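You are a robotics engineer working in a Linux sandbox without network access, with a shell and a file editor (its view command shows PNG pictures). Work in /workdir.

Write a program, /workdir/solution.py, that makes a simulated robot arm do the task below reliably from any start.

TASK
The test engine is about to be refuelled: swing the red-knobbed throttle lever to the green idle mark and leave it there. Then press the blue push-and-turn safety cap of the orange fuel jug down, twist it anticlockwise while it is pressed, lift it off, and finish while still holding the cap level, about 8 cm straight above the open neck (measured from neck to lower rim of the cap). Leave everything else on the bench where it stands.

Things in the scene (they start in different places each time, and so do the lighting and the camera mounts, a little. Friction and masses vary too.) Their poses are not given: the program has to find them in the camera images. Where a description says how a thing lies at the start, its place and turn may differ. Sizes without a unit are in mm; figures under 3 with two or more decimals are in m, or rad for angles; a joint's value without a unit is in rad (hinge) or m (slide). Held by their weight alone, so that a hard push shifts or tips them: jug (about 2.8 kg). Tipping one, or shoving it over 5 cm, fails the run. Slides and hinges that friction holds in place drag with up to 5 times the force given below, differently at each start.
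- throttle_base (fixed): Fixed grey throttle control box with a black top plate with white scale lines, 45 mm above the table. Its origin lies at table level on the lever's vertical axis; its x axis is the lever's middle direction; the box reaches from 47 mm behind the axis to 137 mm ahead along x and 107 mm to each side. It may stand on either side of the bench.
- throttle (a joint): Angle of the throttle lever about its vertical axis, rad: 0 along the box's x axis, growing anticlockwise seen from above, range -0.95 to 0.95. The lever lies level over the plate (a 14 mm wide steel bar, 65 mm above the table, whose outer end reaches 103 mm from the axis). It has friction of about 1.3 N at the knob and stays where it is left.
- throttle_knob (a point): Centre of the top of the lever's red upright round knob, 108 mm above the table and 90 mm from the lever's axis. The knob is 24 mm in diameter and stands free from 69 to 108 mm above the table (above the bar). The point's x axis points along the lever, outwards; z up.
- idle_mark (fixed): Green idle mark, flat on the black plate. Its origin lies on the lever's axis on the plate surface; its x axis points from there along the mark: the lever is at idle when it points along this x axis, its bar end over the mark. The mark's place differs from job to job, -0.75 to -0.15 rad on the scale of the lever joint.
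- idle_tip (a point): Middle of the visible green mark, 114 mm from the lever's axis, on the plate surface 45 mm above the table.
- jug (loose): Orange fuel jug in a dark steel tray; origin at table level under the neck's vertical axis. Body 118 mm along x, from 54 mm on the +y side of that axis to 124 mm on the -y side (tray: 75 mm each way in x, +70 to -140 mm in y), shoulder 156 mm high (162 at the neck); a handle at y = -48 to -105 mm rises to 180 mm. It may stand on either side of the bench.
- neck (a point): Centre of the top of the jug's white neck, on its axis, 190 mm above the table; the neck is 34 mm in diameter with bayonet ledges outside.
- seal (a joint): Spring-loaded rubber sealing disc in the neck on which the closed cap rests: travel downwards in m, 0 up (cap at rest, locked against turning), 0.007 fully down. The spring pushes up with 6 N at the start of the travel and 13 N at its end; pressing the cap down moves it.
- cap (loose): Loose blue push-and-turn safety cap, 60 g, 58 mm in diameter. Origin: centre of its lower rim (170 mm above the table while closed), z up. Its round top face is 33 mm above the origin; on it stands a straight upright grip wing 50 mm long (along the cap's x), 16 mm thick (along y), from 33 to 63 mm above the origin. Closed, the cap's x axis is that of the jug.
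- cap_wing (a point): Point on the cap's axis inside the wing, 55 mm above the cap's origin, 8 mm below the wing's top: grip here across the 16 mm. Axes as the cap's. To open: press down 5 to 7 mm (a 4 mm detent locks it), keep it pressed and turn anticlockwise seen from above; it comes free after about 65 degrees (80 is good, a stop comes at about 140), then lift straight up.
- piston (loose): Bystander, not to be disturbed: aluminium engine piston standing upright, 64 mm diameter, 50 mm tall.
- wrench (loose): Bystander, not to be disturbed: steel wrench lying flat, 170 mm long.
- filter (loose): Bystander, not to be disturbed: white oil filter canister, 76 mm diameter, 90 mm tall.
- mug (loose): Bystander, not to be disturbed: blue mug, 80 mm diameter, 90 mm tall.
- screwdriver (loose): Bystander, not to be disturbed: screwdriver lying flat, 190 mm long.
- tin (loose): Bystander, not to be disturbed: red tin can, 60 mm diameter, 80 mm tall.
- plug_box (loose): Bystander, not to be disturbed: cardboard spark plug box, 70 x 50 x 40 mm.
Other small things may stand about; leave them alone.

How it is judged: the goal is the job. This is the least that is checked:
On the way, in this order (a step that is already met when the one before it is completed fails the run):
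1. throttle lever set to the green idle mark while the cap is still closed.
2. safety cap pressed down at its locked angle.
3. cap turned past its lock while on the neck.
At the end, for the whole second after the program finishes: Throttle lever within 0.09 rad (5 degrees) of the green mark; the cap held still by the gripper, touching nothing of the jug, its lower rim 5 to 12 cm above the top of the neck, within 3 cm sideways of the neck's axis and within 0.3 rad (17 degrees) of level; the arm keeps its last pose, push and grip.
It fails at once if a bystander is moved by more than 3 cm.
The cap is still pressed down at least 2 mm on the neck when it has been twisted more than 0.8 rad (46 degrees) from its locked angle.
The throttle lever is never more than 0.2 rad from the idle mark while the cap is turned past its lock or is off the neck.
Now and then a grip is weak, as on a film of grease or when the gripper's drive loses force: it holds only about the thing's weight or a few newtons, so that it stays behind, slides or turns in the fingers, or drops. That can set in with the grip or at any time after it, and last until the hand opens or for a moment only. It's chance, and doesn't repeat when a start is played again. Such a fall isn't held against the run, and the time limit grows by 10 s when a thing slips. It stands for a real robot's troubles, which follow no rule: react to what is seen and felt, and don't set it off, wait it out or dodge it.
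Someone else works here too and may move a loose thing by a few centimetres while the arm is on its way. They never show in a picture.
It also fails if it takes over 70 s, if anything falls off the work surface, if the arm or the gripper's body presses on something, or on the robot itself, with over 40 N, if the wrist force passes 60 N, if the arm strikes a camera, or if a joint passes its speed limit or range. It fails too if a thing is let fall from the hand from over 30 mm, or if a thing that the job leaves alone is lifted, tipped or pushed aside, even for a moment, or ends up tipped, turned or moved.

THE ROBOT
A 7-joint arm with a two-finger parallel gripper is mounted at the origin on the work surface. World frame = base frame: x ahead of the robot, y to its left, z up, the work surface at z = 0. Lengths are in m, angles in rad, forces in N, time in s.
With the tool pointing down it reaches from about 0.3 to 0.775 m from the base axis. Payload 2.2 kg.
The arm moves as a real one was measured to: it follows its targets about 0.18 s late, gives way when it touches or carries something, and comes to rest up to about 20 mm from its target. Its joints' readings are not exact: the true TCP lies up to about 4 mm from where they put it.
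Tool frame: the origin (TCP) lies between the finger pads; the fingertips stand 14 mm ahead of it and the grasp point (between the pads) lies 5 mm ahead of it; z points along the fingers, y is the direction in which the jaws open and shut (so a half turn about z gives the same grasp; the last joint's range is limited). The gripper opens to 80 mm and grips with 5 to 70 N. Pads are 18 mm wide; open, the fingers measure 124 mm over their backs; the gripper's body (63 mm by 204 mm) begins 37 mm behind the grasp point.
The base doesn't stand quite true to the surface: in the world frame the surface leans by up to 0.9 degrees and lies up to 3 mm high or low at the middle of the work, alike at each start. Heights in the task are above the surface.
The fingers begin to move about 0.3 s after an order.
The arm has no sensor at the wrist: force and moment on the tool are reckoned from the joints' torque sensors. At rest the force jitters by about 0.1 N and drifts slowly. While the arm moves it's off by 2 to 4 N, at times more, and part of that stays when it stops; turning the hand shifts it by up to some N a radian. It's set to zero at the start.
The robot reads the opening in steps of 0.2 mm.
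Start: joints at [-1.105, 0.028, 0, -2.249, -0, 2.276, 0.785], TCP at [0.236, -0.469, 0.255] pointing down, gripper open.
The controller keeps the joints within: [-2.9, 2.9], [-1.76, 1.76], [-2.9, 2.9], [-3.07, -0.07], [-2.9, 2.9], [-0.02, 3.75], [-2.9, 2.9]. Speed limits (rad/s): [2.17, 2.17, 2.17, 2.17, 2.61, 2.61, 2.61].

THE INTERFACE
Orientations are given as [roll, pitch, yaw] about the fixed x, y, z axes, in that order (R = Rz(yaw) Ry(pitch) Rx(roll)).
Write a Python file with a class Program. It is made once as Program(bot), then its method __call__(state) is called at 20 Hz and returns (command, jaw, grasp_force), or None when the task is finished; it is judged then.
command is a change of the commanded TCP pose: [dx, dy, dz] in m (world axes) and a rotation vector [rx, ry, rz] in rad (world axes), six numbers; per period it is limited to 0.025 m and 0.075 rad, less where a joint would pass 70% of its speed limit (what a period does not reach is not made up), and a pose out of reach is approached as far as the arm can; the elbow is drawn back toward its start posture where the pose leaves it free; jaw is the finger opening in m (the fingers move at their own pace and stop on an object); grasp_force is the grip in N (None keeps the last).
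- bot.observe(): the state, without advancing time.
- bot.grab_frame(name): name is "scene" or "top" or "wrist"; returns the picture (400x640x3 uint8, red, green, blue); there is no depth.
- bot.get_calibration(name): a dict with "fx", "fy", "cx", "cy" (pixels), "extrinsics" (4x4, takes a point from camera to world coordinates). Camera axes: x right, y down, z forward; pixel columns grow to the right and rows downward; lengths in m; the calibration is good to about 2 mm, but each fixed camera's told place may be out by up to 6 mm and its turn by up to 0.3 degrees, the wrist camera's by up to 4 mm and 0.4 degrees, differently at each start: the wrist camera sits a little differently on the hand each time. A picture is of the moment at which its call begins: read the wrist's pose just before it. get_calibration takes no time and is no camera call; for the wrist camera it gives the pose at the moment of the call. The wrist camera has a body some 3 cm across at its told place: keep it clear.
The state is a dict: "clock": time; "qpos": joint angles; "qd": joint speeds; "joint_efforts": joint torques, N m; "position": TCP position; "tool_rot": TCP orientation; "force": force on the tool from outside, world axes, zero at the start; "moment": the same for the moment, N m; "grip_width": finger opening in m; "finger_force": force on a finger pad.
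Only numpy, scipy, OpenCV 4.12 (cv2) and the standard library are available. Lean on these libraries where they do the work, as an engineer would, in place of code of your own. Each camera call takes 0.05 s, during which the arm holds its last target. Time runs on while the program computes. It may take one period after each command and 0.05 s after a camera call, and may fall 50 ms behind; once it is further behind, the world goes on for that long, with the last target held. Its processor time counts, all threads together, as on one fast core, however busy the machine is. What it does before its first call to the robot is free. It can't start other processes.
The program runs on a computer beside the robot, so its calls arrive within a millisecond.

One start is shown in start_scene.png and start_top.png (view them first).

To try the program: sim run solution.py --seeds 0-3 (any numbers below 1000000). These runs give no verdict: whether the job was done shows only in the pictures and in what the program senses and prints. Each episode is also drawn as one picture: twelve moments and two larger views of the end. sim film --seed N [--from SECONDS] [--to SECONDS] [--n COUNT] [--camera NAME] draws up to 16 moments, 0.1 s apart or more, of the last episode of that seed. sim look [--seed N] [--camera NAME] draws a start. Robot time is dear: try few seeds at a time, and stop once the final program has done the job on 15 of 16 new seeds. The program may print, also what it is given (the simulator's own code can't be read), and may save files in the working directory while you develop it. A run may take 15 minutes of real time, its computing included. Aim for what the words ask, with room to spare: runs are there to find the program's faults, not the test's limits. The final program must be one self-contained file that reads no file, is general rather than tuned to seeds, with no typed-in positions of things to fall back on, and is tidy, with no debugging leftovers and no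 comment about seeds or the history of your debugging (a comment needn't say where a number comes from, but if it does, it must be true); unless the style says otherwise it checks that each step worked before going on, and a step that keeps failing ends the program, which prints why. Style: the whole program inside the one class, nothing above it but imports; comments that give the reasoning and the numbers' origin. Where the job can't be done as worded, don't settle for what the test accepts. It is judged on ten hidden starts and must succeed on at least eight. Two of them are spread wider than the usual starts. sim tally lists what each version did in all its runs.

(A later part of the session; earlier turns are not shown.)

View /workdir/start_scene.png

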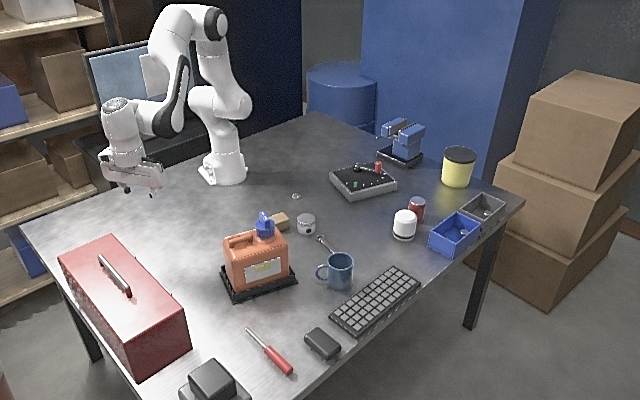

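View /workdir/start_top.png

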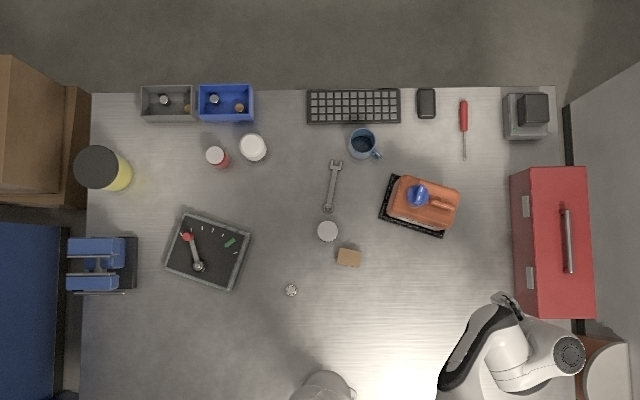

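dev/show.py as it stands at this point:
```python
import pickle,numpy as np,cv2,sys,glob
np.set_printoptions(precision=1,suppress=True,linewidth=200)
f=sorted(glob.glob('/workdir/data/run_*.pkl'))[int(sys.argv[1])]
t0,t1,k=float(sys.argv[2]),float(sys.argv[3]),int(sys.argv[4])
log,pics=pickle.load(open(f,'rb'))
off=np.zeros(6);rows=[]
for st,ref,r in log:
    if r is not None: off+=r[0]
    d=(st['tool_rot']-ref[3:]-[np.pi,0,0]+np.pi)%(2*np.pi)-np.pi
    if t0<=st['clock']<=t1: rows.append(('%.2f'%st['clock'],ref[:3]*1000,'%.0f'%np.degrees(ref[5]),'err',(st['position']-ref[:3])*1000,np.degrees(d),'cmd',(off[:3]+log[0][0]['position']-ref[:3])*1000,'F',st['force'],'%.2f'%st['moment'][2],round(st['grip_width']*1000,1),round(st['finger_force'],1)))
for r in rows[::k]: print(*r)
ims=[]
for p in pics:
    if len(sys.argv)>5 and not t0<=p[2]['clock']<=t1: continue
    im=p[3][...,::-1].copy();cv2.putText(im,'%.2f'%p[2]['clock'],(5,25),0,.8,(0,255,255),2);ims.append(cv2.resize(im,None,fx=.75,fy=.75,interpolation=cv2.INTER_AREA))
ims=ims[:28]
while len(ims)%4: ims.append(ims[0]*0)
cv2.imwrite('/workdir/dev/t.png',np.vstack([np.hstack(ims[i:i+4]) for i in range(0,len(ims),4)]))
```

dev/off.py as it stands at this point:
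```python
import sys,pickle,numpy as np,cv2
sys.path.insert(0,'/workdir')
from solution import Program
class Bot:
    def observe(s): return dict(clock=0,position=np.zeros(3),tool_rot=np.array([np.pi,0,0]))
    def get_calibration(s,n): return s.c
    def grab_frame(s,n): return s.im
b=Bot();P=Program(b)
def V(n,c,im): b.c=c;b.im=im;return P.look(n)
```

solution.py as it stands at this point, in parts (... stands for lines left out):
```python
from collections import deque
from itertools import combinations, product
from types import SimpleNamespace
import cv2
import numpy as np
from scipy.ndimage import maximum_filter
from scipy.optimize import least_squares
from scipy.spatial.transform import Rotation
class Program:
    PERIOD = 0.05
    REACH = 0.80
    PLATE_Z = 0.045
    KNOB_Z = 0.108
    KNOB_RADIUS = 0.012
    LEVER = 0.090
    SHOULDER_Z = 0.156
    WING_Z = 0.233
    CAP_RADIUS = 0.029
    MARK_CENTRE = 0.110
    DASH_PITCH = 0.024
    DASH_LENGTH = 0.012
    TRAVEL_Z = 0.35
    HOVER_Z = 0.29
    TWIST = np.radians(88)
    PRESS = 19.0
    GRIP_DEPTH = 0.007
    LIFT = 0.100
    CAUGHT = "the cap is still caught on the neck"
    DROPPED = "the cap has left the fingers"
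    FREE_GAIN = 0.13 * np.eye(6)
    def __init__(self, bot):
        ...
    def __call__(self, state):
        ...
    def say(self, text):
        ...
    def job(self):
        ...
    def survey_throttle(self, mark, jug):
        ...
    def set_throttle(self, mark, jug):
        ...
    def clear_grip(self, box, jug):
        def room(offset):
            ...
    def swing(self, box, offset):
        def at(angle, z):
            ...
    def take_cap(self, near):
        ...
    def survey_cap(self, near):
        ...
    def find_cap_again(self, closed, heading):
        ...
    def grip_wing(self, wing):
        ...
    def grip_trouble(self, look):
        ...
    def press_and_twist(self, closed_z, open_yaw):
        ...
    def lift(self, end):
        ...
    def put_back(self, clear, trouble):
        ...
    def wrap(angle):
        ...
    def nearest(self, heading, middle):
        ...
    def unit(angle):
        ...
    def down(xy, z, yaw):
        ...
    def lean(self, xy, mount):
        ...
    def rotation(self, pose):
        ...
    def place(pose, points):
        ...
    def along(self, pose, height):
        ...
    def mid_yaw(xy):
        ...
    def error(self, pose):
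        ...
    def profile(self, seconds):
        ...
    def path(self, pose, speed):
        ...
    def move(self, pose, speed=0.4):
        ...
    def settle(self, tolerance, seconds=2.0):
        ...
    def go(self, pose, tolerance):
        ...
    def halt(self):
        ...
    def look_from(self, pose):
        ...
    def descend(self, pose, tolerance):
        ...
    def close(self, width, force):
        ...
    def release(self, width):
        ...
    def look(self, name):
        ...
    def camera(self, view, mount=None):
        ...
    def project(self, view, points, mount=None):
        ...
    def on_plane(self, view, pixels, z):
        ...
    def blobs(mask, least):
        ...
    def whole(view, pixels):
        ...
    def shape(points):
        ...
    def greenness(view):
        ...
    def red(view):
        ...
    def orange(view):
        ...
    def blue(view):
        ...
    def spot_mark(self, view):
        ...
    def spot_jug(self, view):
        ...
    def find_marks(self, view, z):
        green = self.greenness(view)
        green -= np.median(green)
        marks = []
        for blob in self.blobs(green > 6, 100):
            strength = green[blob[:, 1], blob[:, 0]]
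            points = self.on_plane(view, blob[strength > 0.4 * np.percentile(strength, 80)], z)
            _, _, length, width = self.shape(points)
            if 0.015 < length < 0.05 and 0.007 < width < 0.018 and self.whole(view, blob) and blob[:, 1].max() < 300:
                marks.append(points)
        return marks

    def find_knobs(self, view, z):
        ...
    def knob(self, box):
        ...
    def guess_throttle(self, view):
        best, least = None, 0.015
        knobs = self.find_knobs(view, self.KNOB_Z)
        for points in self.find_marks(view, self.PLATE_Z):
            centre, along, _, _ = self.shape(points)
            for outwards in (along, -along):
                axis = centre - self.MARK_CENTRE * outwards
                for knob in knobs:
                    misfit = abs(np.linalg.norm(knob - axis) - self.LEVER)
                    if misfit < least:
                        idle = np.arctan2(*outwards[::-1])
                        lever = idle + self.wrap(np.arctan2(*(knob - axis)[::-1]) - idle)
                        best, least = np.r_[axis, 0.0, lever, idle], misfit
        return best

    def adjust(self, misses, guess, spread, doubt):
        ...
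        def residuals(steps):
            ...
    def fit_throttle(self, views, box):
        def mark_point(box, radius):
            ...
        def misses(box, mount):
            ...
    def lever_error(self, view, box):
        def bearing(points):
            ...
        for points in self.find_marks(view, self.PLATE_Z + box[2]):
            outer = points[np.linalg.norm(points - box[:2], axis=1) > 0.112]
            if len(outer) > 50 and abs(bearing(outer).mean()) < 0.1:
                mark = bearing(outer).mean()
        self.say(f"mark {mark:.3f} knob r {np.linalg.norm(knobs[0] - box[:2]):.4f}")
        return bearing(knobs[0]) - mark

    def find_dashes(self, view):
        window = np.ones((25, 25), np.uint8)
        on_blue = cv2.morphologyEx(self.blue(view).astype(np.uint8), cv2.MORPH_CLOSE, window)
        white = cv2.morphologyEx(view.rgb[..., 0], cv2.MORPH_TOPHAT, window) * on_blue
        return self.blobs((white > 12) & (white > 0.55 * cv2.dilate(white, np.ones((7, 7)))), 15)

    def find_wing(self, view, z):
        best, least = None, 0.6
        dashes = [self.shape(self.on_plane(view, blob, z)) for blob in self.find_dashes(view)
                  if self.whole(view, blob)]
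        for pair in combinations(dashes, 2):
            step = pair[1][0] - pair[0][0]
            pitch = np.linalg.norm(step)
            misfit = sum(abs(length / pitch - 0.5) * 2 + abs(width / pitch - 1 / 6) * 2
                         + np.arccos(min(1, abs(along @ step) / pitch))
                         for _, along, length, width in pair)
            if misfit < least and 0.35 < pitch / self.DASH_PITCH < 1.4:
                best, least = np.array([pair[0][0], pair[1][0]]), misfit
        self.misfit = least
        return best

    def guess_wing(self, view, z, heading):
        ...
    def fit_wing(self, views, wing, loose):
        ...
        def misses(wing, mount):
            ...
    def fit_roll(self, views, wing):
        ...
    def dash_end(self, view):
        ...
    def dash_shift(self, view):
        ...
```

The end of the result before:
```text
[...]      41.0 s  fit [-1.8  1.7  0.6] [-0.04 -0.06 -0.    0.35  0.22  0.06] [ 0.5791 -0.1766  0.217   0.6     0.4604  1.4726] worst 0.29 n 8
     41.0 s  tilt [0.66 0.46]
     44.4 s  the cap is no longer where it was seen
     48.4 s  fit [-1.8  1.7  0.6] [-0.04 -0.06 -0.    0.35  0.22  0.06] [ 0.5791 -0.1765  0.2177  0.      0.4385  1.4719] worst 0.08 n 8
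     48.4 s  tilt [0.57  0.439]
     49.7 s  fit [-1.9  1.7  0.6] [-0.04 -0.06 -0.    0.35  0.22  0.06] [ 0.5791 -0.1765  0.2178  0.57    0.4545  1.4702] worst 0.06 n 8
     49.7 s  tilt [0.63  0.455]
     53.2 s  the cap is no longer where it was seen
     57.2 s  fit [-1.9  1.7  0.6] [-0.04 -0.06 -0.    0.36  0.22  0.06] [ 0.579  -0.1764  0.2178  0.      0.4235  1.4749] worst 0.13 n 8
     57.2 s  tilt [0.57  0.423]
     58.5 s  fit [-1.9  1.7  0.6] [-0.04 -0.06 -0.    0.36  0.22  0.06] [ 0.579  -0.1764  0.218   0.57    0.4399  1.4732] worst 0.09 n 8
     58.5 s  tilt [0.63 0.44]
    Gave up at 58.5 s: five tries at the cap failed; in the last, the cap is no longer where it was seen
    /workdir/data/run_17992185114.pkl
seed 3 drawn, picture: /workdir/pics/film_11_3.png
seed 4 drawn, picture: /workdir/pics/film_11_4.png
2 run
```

```bash
cd /workdir; python3 dev/show.py -2 18.5 40 1000 1; cp dev/t.png dev/t2.png; python3 dev/show.py -1 0 31 1000 1 >/dev/null;  python3 - <<'E'
import pickle,glob,cv2,numpy as np
log,pics=pickle.load(open('data/run_17992185114.pkl','rb'))
ims=[cv2.resize(p[3][...,::-1],None,fx=.75,fy=.75) for p in pics if p[2]['clock']<12 and p[0]=='wrist' or 18.4<p[2]['clock']<30]
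print([round(p[2]['clock'],1) for p in pics])
while len(ims)%4: ims.append(ims[0]*0)
cv2.imwrite('/workdir/dev/t.png',np.vstack([np.hstack(ims[i:i+4]) for i in range(0,len(ims),4)]))
E
python3 - <<'E'
import pickle,numpy as np
np.set_printoptions(precision=1,suppress=True,linewidth=200)
log,pics=pickle.load(open('/workdir/data/run_17992185114.pkl','rb'))
for st,ref,r in log[::4]:
    if 6<st['clock']<9 or 23<st['clock']<27.2: print('%.1f'%st['clock'],(st['position']-ref[:3])*1000,np.degrees(ref[3:]),np.degrees(st['tool_rot']),st['force'],np.degrees(st['qpos']))
E
```

View /workdir/dev/t2.png

View /workdir/dev/t.png

```text
18.50 [404.2 348.3 253.1] 89 err [  2.8   1.5 -12.8] [-0.6  1.4  0.7] cmd [ 1.1  2.1 10.6] F [-1.3 -4.7 -4. ] 0.01 15.7 50.0
[0.0, 2.8, 4.7, 6.8, 10.2, 11.0, 11.1, 13.2, 16.6, 16.8, 17.0, 17.2, 17.5, 17.9, 18.1, 18.4, 18.4, 20.9, 22.2, 23.5, 26.9, 29.7, 30.9, 32.2, 35.7, 38.4, 39.7, 41.0, 44.4, 47.2, 48.4, 49.7, 53.2, 55.9, 57.2, 58.5, 58.5, 58.6]
6.2 [ 2.1 -2.2  4.1] [  0.    0.  -13.8] [179.4   0.4  -1. ] [ 5.4 -1.  -0.5] [ -21.6    9.2    2.2 -116.4   -1.3  125.4   27.4]
6.3 [ 3.4 -2.   3.2] [  0.    0.  -18.5] [179.6   0.1 -11.6] [ 4.1 -3.   2.6] [ -20.9    9.5    1.4 -116.4   -0.8  125.8   37.7]
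6.5 [ 3.3 -1.6  1.3] [  0.    0.  -18.7] [179.9   0.  -17.6] [ 3.6 -2.1  2.8] [ -20.5    9.5    1.  -116.6   -0.4  126.1   43.4]
6.8 [ 2.4 -1.3 -0.7] [  0.    0.  -18.7] [-180.     0.   -19.3] [ 5.1 -2.6  2.8] [ -20.4    9.5    0.9 -116.9   -0.2  126.4   44.9]
7.0 [ 1.6 -1.1  0. ] [  0.    0.  -18.7] [-179.9    0.1  -19.9] [ 5.5 -2.9  2.5] [ -20.4    9.5    0.9 -117.2   -0.1  126.6   45.4]
7.2 [ 1.7 -0.8  7.3] [  0.    0.  -18.7] [-179.9    0.   -19.8] [ 6.1 -3.   2.7] [ -20.3    9.5    0.9 -117.4   -0.1  126.9   45.4]
7.4 [ 0.6  0.4 13.8] [  0.    0.  -18.7] [-179.9   -0.1  -19.7] [ 6.4 -1.7  2.4] [ -20.2    9.5    0.9 -118.2   -0.1  127.9   45.4]
7.6 [-1.3  1.6 16.4] [  0.    0.  -18.6] [-179.9   -0.3  -19.6] [ 5.  -1.2  0.8] [ -20.1    9.7    0.9 -119.4   -0.1  129.4   45.4]
7.8 [-1.6  2.  12.1] [  0.    0.  -18.6] [-179.9   -0.2  -19.6] [ 5.8 -0.7 -0.6] [ -20.1   10.6    0.9 -120.1   -0.1  130.9   45.4]
8.0 [-0.7  1.8  2.8] [  0.    0.  -18.6] [-179.9   -0.1  -19.5] [ 6.   1.2 -0.2] [ -20.1   11.7    0.9 -120.3   -0.1  132.    45.4]
8.2 [-0.2  1.7 -1.4] [  0.    0.  -18.6] [-179.9    0.   -19.5] [ 6.1  1.2 -0.5] [ -20.1   12.1    0.9 -120.3   -0.1  132.4   45.3]
8.4 [-0.1  1.2 -1.4] [  0.    0.  -18.6] [-180.    -0.   -19.1] [ 6.1  1.7 -0.3] [ -20.    12.1    0.8 -120.3   -0.2  132.5   45. ]
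8.6 [-0.2  0.5 -1.4] [  0.    0.  -18.6] [179.9  -0.1 -18.8] [ 6.2  1.7 -0.9] [ -20.    12.1    0.8 -120.3   -0.4  132.5   44.8]
8.8 [-0.3  0.2 -1.4] [  0.    0.  -18.6] [179.7  -0.1 -18.6] [ 6.2  1.4 -0.9] [ -20.    12.1    0.7 -120.3   -0.6  132.5   44.7]
23.1 [-1.6 -0.   1.2] [34.4 21.9 84.8] [-149.    18.7   85.3] [ 7.5  3.5 -0.3] [ -8.   38.1  -1.7 -74.6 -17.6  82.1 -42.3]
23.4 [  8.5  -1.2 -12.9] [34.4 21.9 84.8] [-145.9   21.2   85.4] [ 7.4  2.9 -0.9] [ -6.2  44.3  -3.6 -66.9 -18.2  77.5 -41.8]
23.6 [10.2 -4.6 -4. ] [34.5 21.9 84.8] [-145.3   22.4   84.7] [ 9.   2.8 -3.3] [ -5.4  45.3  -4.9 -64.3 -18.2  75.2 -41.8]
23.8 [14.4 -2.8  4.9] [35.  22.  84.8] [-145.3   22.9   84.6] [ 8.3  2.  -3.7] [ -4.9  45.3  -5.5 -64.  -18.2  74.7 -41.8]
24.0 [16.8  0.4 11.5] [35.8 22.1 84.8] [-144.6   23.2   84.8] [ 8.5  2.9 -1.5] [ -4.5  44.9  -6.  -65.1 -18.2  74.7 -41.7]
24.2 [13.8  2.1 13.8] [36.6 22.2 84.8] [-143.5   23.4   85.1] [ 9.2  2.4 -1. ] [ -4.4  43.5  -6.4 -68.6 -18.2  75.9 -41.4]
24.4 [ 9.3  1.5 11.7] [37.4 22.3 84.8] [-143.    23.3   85.2] [ 9.5  4.  -1.6] [ -4.4  42.   -6.8 -72.7 -18.1  78.  -41.1]
24.6 [3.3 1.1 6.5] [37.8 22.4 84.8] [-142.5   23.    85.1] [ 9.8  3.8 -2.2] [ -4.4  41.   -7.2 -75.9 -17.7  79.7 -40.9]
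24.8 [-2.   0.3  1.1] [37.8 22.4 84.8] [-142.2   22.7   84.9] [10.5  4.1 -2.2] [ -4.4  40.5  -7.5 -77.6 -17.3  80.6 -40.7]
25.0 [-2.5  0.2  0.6] [37.8 22.4 84.8] [-142.3   22.6   84.7] [ 9.7  3.9 -2. ] [ -4.3  40.4  -7.6 -77.8 -17.1  80.8 -40.7]
25.2 [-2.5  0.6  0.8] [37.8 22.4 84.8] [-142.3   22.6   84.6] [ 9.9  3.8 -2.6] [ -4.1  40.4  -7.9 -77.8 -17.   80.8 -40.7]
25.4 [-2.5  0.8  1. ] [37.8 22.4 84.8] [-142.4   22.7   84.6] [ 9.7  3.5 -2.7] [ -3.9  40.4  -8.1 -77.8 -16.9  80.8 -40.7]
25.6 [-2.5  0.8  1.2] [37.8 22.4 84.8] [-142.4   22.7   84.6] [ 9.7  3.5 -2.8] [ -3.8  40.4  -8.3 -77.8 -16.8  80.8 -40.7]
25.8 [-2.5  0.8  1.3] [37.8 22.4 84.8] [-142.4   22.8   84.5] [ 9.8  3.6 -2.8] [ -3.7  40.4  -8.4 -77.8 -16.7  80.8 -40.7]
26.0 [-2.5  0.8  1.5] [37.8 22.4 84.8] [-142.4   22.8   84.5] [ 9.9  3.8 -2.7] [ -3.6  40.4  -8.6 -77.8 -16.6  80.8 -40.7]
26.2 [-2.5  0.8  1.5] [37.8 22.4 84.8] [-142.4   22.8   84.4] [10.1  3.8 -2.8] [ -3.5  40.4  -8.7 -77.8 -16.6  80.8 -40.7]
26.4 [-2.5  0.8  0.8] [37.8 22.4 84.8] [-142.4   22.8   84.4] [ 9.5  3.9 -3. ] [ -3.4  40.5  -8.8 -77.8 -16.5  80.9 -40.7]
26.6 [-2.5  0.6  0. ] [37.8 22.4 84.8] [-142.4   22.9   84.5] [ 9.2  4.  -2.1] [ -3.3  40.6  -8.9 -77.8 -16.5  80.9 -40.7]
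26.8 [-1.9  0.6 -0.3] [37.8 22.4 84.8] [-142.4   22.9   84.4] [ 8.7  4.4 -2.4] [ -3.3  40.7  -9.  -77.7 -16.4  80.9 -40.7]
27.1 [-1.   0.  -2.1] [37.8 22.4 84.8] [-142.5   23.    84.3] [ 7.9  4.8 -2.4] [ -3.2  41.   -9.1 -77.2 -16.4  80.9 -40.7]
```

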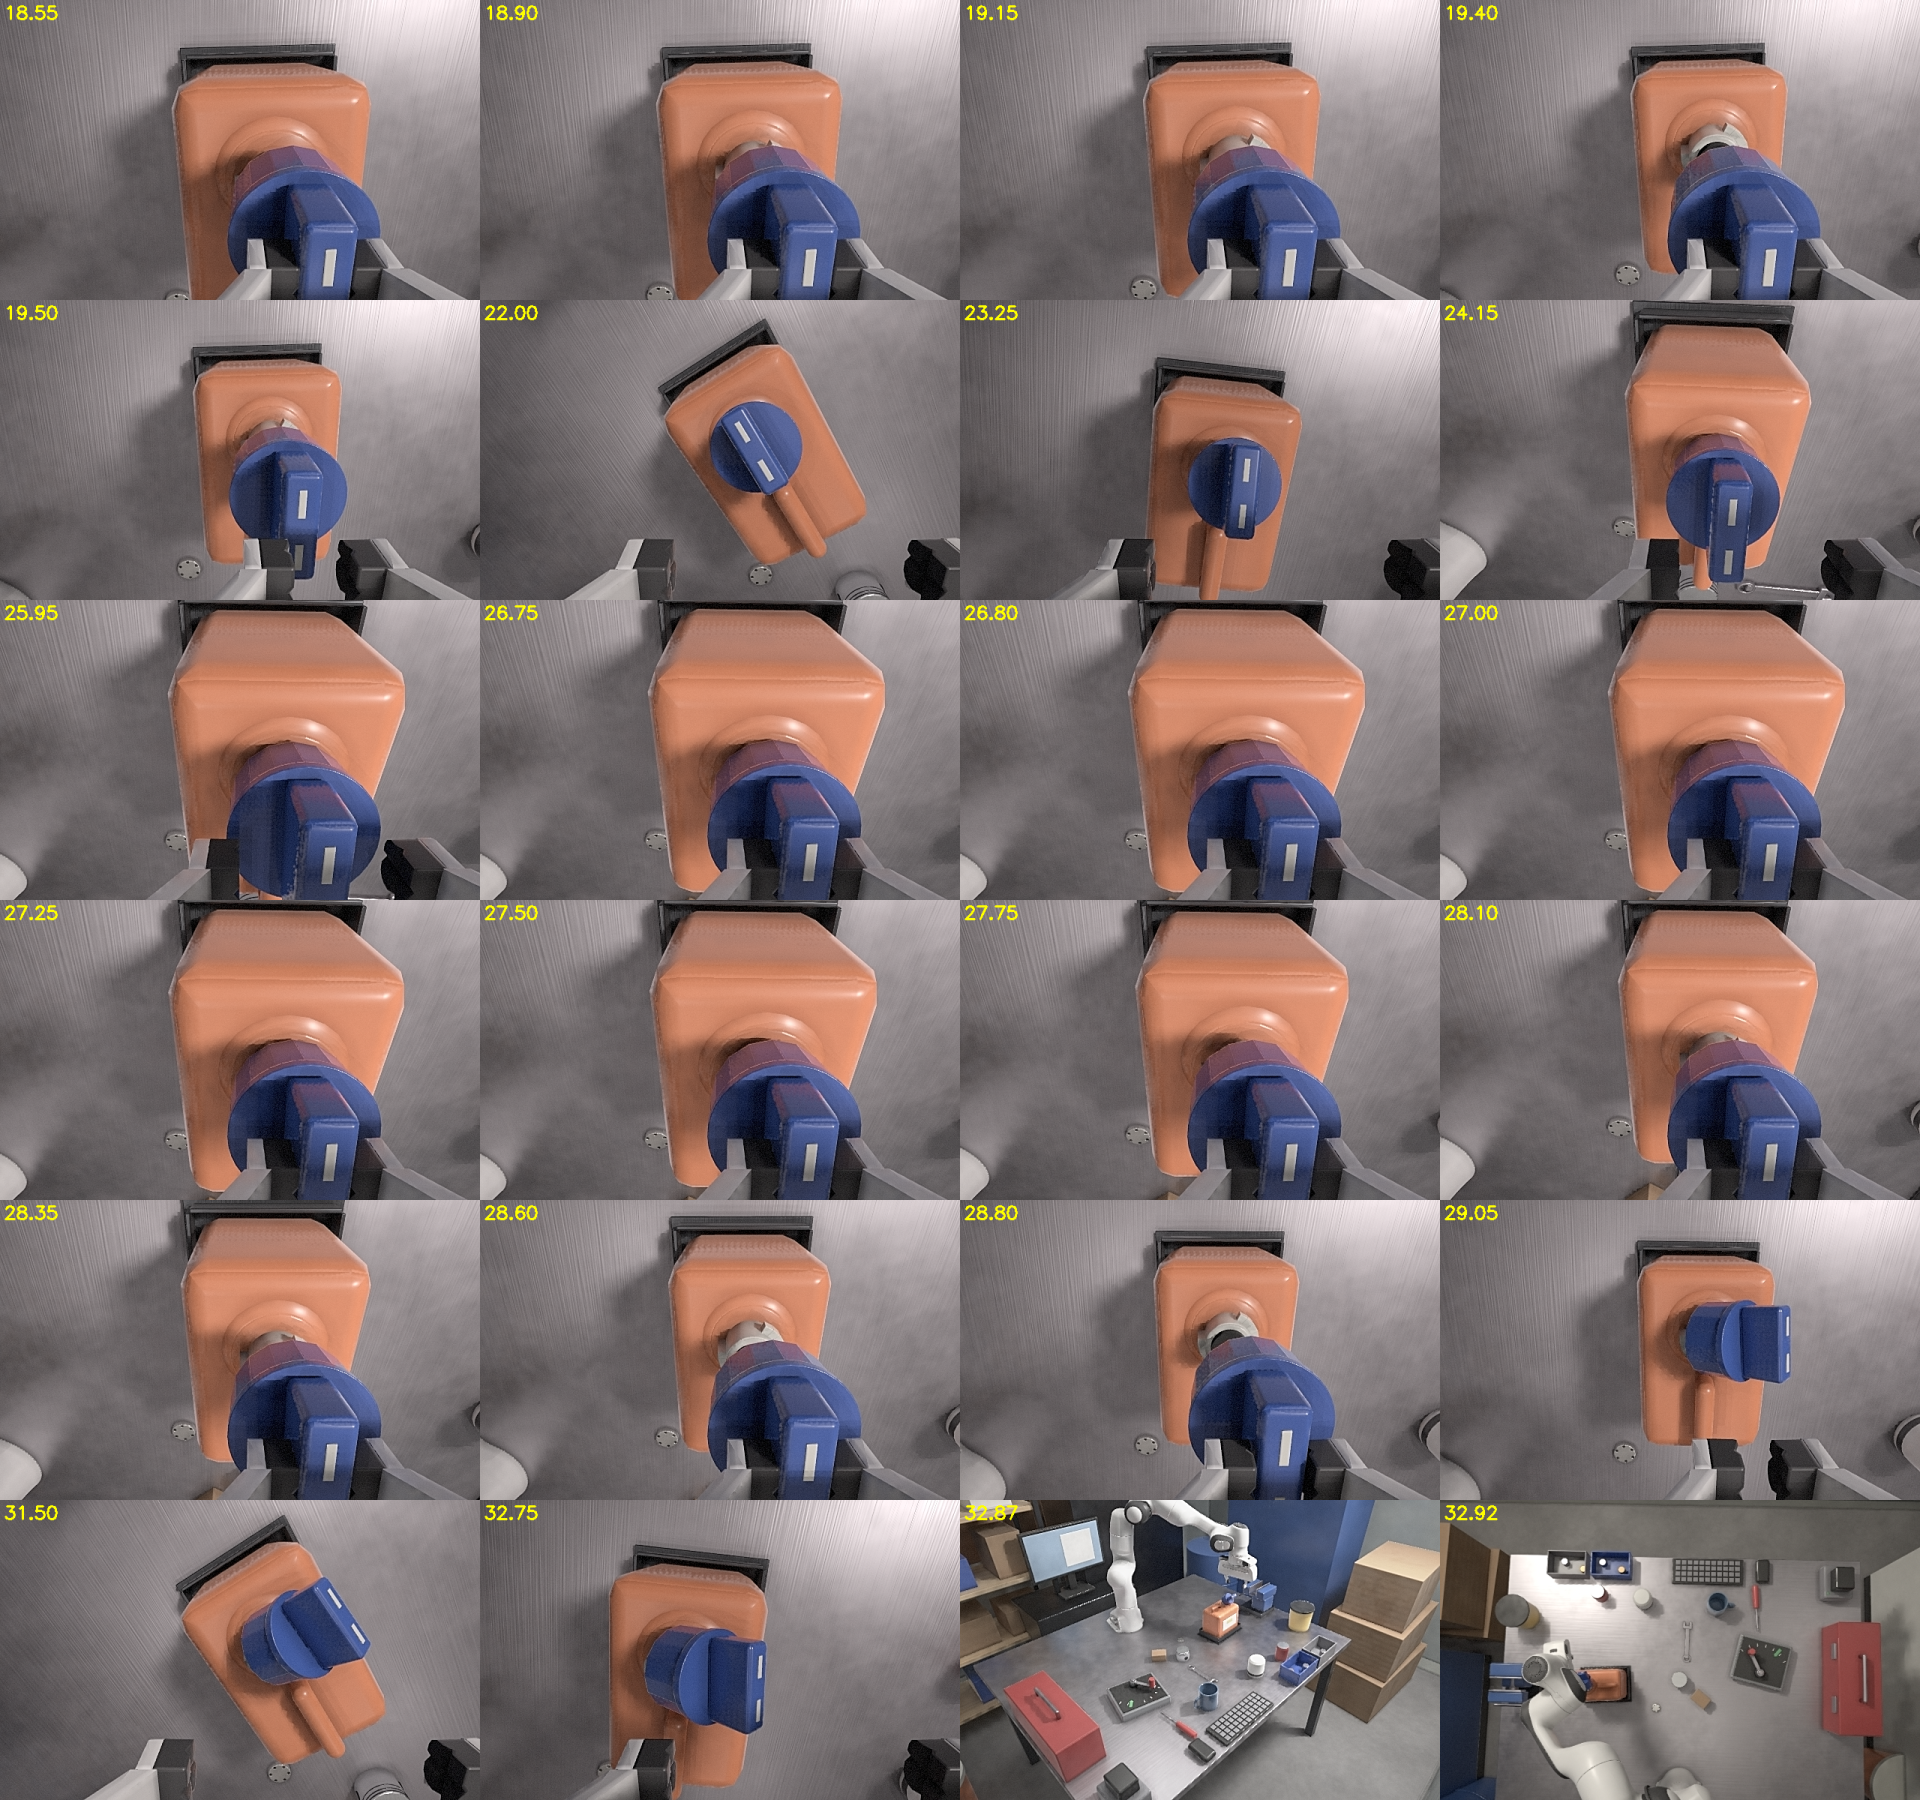

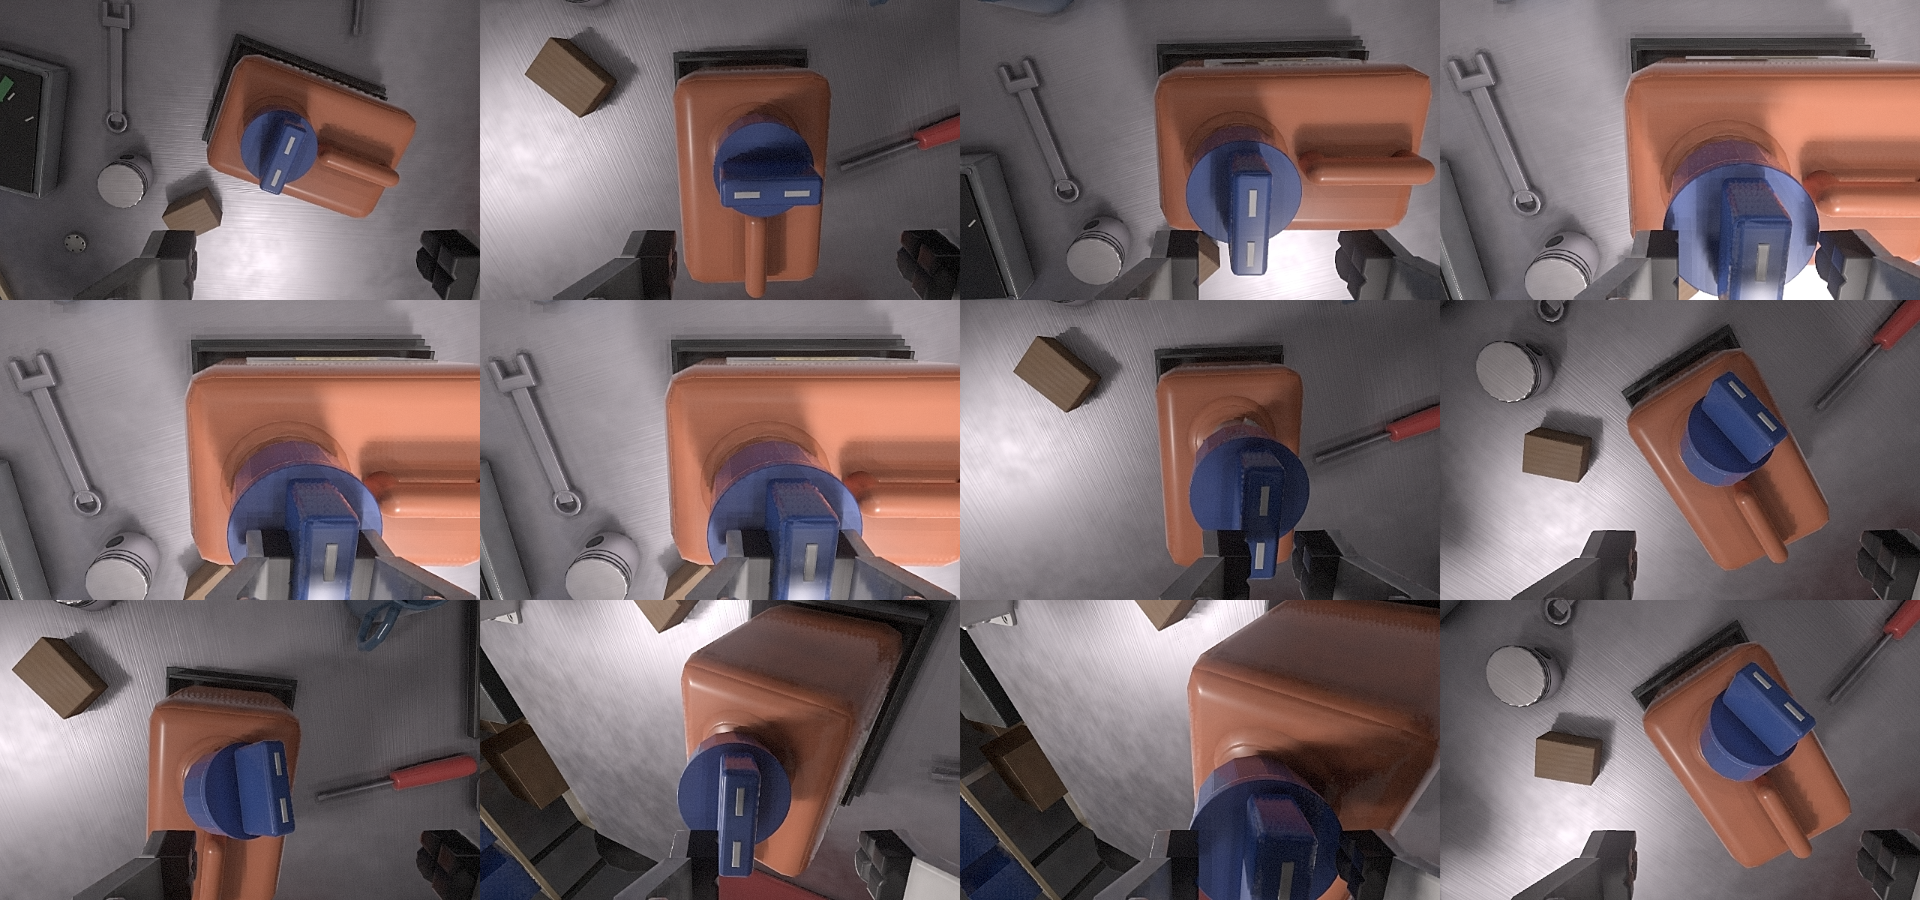

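```bash
cd /workdir; python3 - <<'E'
s=open('solution.py').read()
def between(a,b,new):
    global s
    i=s.index(a);j=s.index(b,i);s=s[:i]+new+s[j:]
between("    def find_dashes","    def find_wing",'''    def find_dashes(self, view):
        window = np.ones((29, 29), np.uint8)
        on_blue = cv2.morphologyEx(self.blue(view).astype(np.uint8), cv2.MORPH_CLOSE, window)
        paleness = np.minimum(view.rgb[..., 0] - view.rgb[..., 2], 0)
        pale = cv2.morphologyEx(cv2.GaussianBlur(paleness, (0, 0), 0.8), cv2.MORPH_TOPHAT, window) * on_blue
        return self.blobs((pale > 10) & (pale > 0.6 * cv2.dilate(pale, np.ones((9, 9)))), 15)

''')
open('dev/alt.py','w').write(s)
E
cat > dev/t6.py <<'E'
from off import *
import glob,alt
Q=alt.Program(b)
np.set_printoptions(precision=1,suppress=True,linewidth=200)
out=[];n=0;tot=[0,0]
for f in sorted(glob.glob('data/run*'))[1:]:
    log,pics=pickle.load(open(f,'rb'))
    for p in pics:
        if p[0]!='wrist' or p[2]['position'][2]<.2: continue
        b.observe=lambda:p[2];v=V(p[0],p[1],p[3])
        if P.orange(v).sum()<8000: continue
        if p[2]['grip_width']>.04 and p[2]['position'][2]>.24:
            a=P.find_wing(v,.23);c=Q.find_wing(v,.23);r=(a is None or P.misfit>.45,c is None or Q.misfit>.45)
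            msg=(round(P.misfit,2),round(Q.misfit,2),None if a is None or c is None else (a.mean(0)-c.mean(0))*1000)
        else:
            P.dash=Q.dash=np.array([440,335]);a=P.dash_end(v);c=Q.dash_end(v);r=(a is None or abs(a-P.dash).max()>40,c is None or abs(c-P.dash).max()>40);msg=(a,c)
        n+=1;tot[0]+=r[0];tot[1]+=r[1]
        if any(r) or n%10==0: print(f[-10:],round(p[2]['clock'],1),r,*msg)
        if any(r):
            im=p[3][...,::-1].copy()
            for bl in P.find_dashes(v): im[bl[:,1],bl[:,0],2]=255
            for bl in Q.find_dashes(v): im[bl[:,1],bl[:,0],1]=255
            out.append(im[100:,280:560])
print(n,tot)
out=out[:28]
while len(out)%7: out.append(out[0]*0)
cv2.imwrite('dev/t.png',np.vstack([np.hstack(out[i:i+7]) for i in range(0,len(out),7)]))
E
python3 dev/t6.py
```

View /workdir/dev/t.png

```text
180514.pkl 19.5 (np.False_, np.False_) 0.21 0.34 [-0.  0.]
180514.pkl 41.4 (np.False_, np.False_) [424.6 335. ] [424.5 335. ]
182095.pkl 4.5 (np.False_, np.False_) 0.19 0.26 [0.1 0. ]
182095.pkl 15.8 (np.False_, np.False_) [438.9 344. ] [438.4 344. ]
182095.pkl 32.4 (np.False_, np.False_) 0.3 0.3 [0. 0.]
182341.pkl 14.2 (np.False_, np.False_) [441. 333.] [440.9 332. ]
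182341.pkl 22.8 (np.True_, np.True_) 0.45 0.58 [0.3 0.3]
182341.pkl 23.9 (np.False_, np.False_) 0.44 0.45 [0.1 0.1]
182341.pkl 27.4 (np.True_, np.False_) [379.6 291. ] [425.3 310. ]
182341.pkl 29.1 (np.False_, np.True_) 0.43 0.48 [0.2 0.1]
182341.pkl 30.1 (np.True_, np.False_) 0.46 0.43 [0.1 0.1]
182341.pkl 36.4 (np.False_, np.True_) 0.41 0.49 [ 0.2 -0.2]
182341.pkl 37.5 (np.True_, np.False_) 0.46 0.43 [0.1 0. ]
182341.pkl 43.8 (np.False_, np.True_) 0.4 0.5 [0.1 0.1]
182341.pkl 44.8 (np.False_, np.True_) 0.4 0.45 [0.1 0. ]
182341.pkl 48.2 (np.False_, np.False_) [413. 333.] [412.3 334. ]
182341.pkl 51.0 (np.True_, np.True_) [399.7 240. ] [370.7 222. ]
182341.pkl 53.4 (np.False_, np.True_) 0.38 0.47 [0.2 0.2]
184435.pkl 12.3 (np.False_, np.False_) [441. 332.] [440.7 332. ]
184435.pkl 19.5 (np.True_, np.True_) [398.5 327. ] [398.5 327. ]
184435.pkl 24.1 (np.True_, np.True_) 0.49 0.47 [ 0.1 -0.1]
184435.pkl 27.8 (np.False_, np.False_) [442.1 326. ] [441.6 325. ]
184435.pkl 29.1 (np.True_, True) [391.8 144. ] None
184435.pkl 31.5 (np.True_, np.True_) 0.47 0.49 [0.2 0. ]
184435.pkl 32.8 (np.True_, True) 0.47 0.6 None
185114.pkl 6.8 (True, True) 0.6 0.6 None
185114.pkl 17.9 (np.False_, np.False_) [442.1 324. ] [441.7 324. ]
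185114.pkl 22.2 (np.False_, np.True_) 0.45 0.48 [-0.  -0.1]
185114.pkl 23.5 (np.True_, np.True_) [341.7 322. ] [342.3 322. ]
185114.pkl 30.9 (np.False_, np.True_) 0.45 0.47 [-0.1 -0.1]
185114.pkl 32.2 (np.True_, np.True_) [340.7 329. ] [341.3 328. ]
185114.pkl 39.7 (np.False_, np.True_) 0.43 0.47 [-0. -0.]
185114.pkl 41.0 (np.True_, np.True_) [343.1 329. ] [343.5 328. ]
185114.pkl 48.4 (np.False_, np.True_) 0.44 0.48 [-0.1 -0.1]
185114.pkl 49.7 (np.True_, np.True_) [348.7 327. ] [349.2 326. ]
185114.pkl 55.9 (np.False_, np.False_) 0.44 0.42 [-0.1 -0. ]
185114.pkl 57.2 (np.True_, np.True_) 0.45 0.48 [-0.1 -0.2]
185114.pkl 58.5 (np.True_, np.True_) [349.2 326. ] [349.5 325. ]
152 [np.int64(17), np.int64(23)]
```

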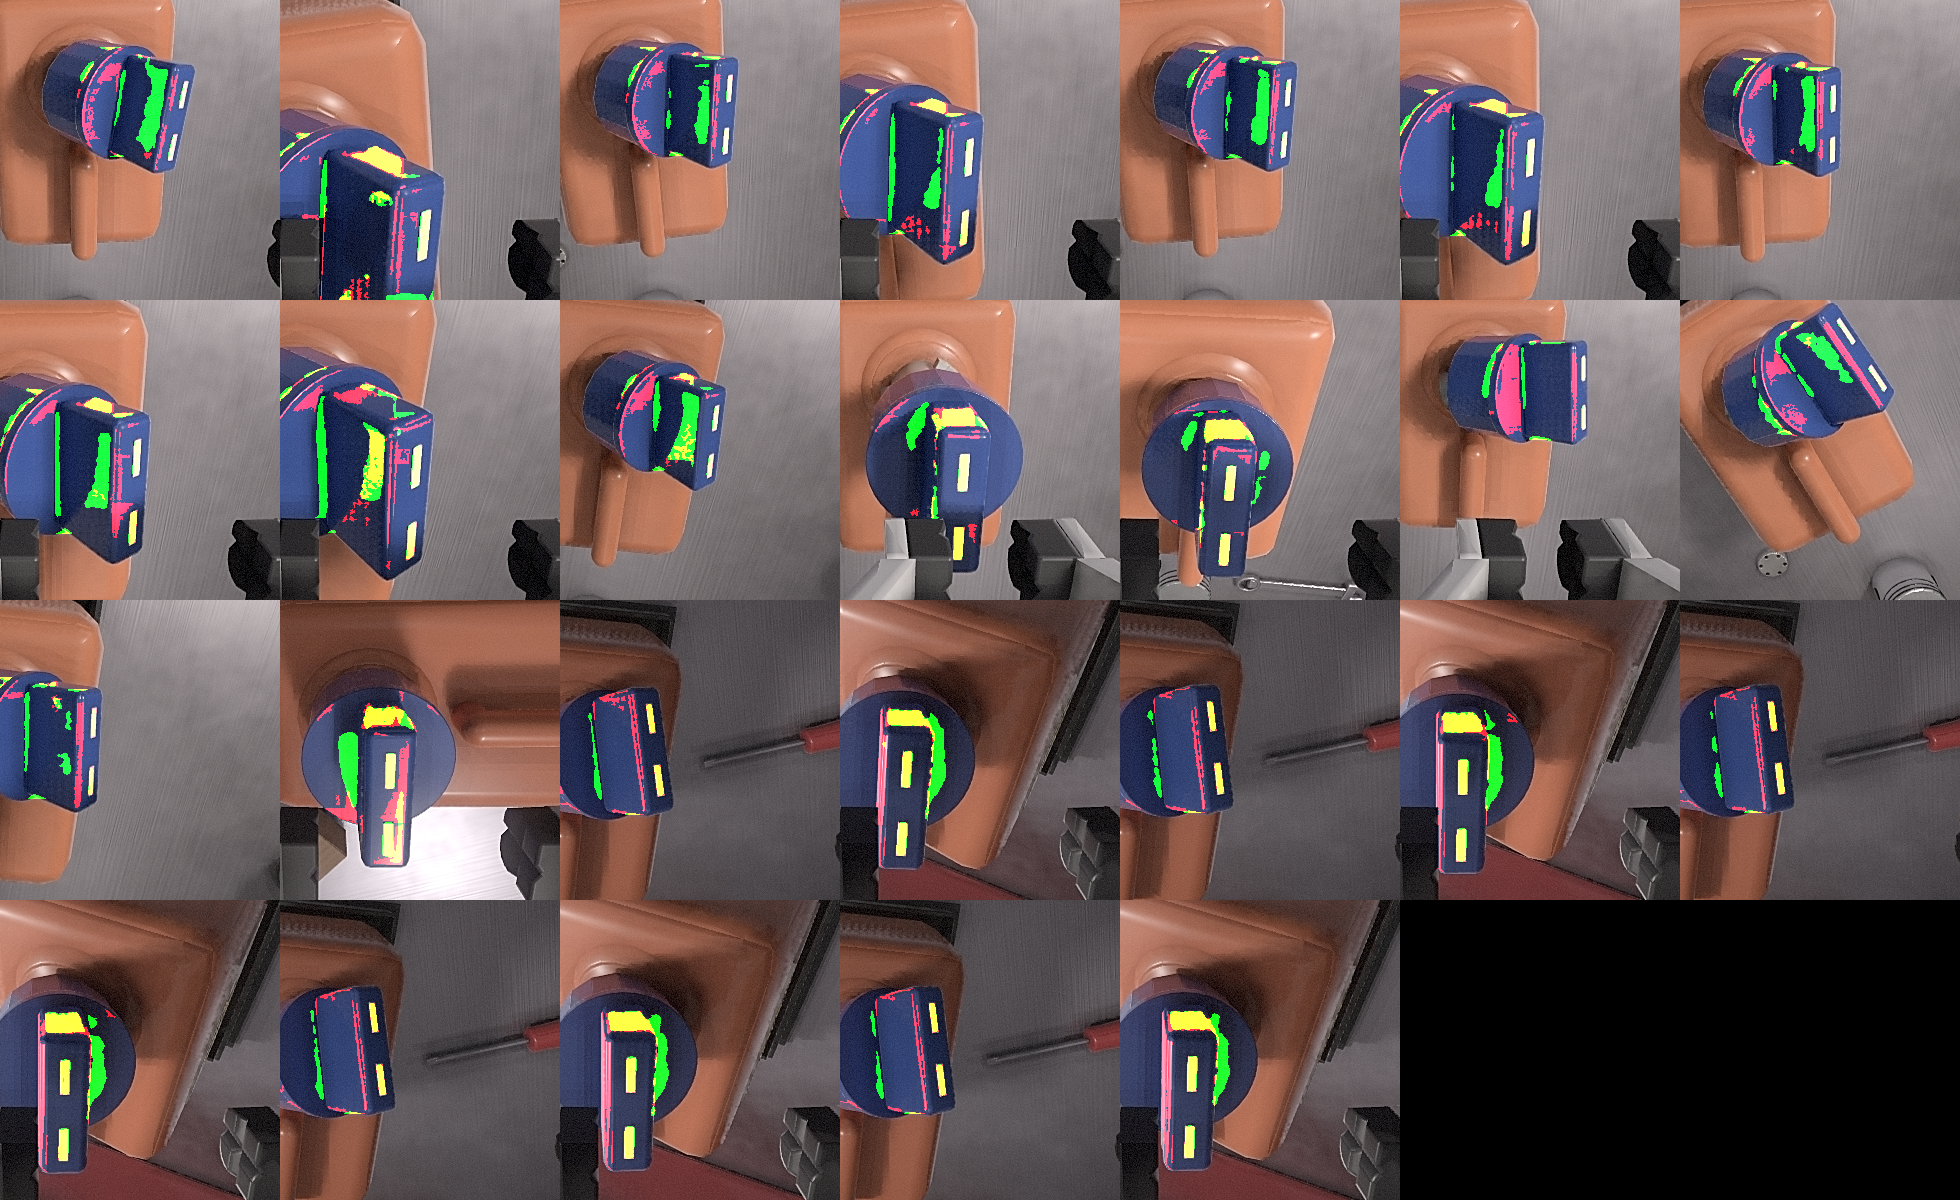

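```bash
cd /workdir; python3 - <<'E'
s=open('solution.py').read()
def rep(a,b,n=1):
    global s
    assert a in s,a
    s=s.replace(a,b)
def between(a,b,new):
    global s
    i=s.index(a);j=s.index(b,i);s=s[:i]+new+s[j:]
between("    def find_dashes","    def find_wing",'''    def find_dashes(self, view):
        window = np.ones((29, 29), np.uint8)
        on_blue = cv2.morphologyEx(self.blue(view).astype(np.uint8), cv2.MORPH_CLOSE, window)
        r, _, b = cv2.split(view.rgb)
        bright, pale = (cv2.morphologyEx(cue, cv2.MORPH_TOPHAT, window) * on_blue
                        for cue in (r, np.minimum(r - b, 0)))
        dashes = []
        for cue in (np.sqrt(bright * pale), pale):
            for blob in self.blobs((cue > 8) & (cue > 0.6 * cv2.dilate(cue, np.ones((9, 9)))), 25):
                _, _, length, width = self.shape(blob)
                sides = np.add(cv2.minAreaRect(blob.astype(np.int32))[1], 1)
                lit = np.median(bright[blob[:, 1], blob[:, 0]]) > 5
                if lit and 1.5 * width < length < 8 * width and len(blob) > 0.7 * sides.prod():
                    dashes.append(blob)
        return dashes

''')
between("            misfit = sum(abs(length","            if misfit < least and 0.35",'''            if not 0.35 < pitch / self.DASH_PITCH < 1.4:
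                continue
            _, alongs, lengths, widths = zip(*pair)
            misfit = (2 * abs(sum(lengths) / pitch - 1) + abs(sum(widths) / pitch - 1 / 3)
                      + abs(np.diff(lengths)[0]) / pitch + abs(np.diff(widths)[0]) / pitch
                      + np.arccos(np.minimum(abs(np.dot(alongs, step)) / pitch, 1)).sum())
''')
rep("if misfit < least and 0.35 < pitch / self.DASH_PITCH < 1.4:","if misfit < least:")
rep("blob[:, 1].max() < 300","blob[:, 1].max() < 290")
open('solution.py','w').write(s)
E
cat > dev/t6.py <<'E'
from off import *
import glob,time
np.set_printoptions(precision=1,suppress=True,linewidth=200)
out=[];n=0;ms=[];T=0
for f in sorted(glob.glob('data/run*'))[int(sys.argv[1]):]:
    log,pics=pickle.load(open(f,'rb'))
    for p in pics:
        if p[0]!='wrist' or p[2]['position'][2]<.19: continue
        b.observe=lambda:p[2];v=V(p[0],p[1],p[3])
        if P.orange(v).sum()<12000: continue
        t=time.process_time()
        if p[2]['grip_width']>.04 and p[2]['position'][2]>.235:
            a=P.find_wing(v,.23);r=a is None or P.misfit>.4;msg=round(P.misfit,2);ms.append(msg)
        else:
            P.dash=np.array([440,335]);a=P.dash_end(v);r=a is None or abs(a-P.dash).max()>25;msg=a
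        n+=1;T+=time.process_time()-t
        if r or (f.endswith('185114.pkl') and 26<p[2]['clock']<27.5):
            print(f[-10:],round(p[2]['clock'],1),msg)
            im=p[3][...,::-1].copy()
            for bl in P.find_dashes(v): im[bl[:,1],bl[:,0],1]=255
            out.append(im[100:,280:560])
print(n,np.percentile(ms,[10,50,90])*100,T/n)
out=out[:28]
while len(out)%7: out.append(out[0]*0)
cv2.imwrite('dev/t.png',np.vstack([np.hstack(out[i:i+7]) for i in range(0,len(out),7)]))
E
python3 dev/t6.py 1
```

View /workdir/dev/t.png

```text
182341.pkl 48.2 [412.9 333. ]
184435.pkl 19.5 [398.4 327. ]
184435.pkl 28.8 [435.6 307. ]
184435.pkl 29.1 None
185114.pkl 18.4 [400.2 324. ]
185114.pkl 23.5 0.6
185114.pkl 26.9 [436.7 349. ]
185114.pkl 32.2 [341.2 328. ]
185114.pkl 41.0 0.6
185114.pkl 49.7 0.6
185114.pkl 58.5 0.6
152 [14. 22. 30.] 0.04036974825657898
```

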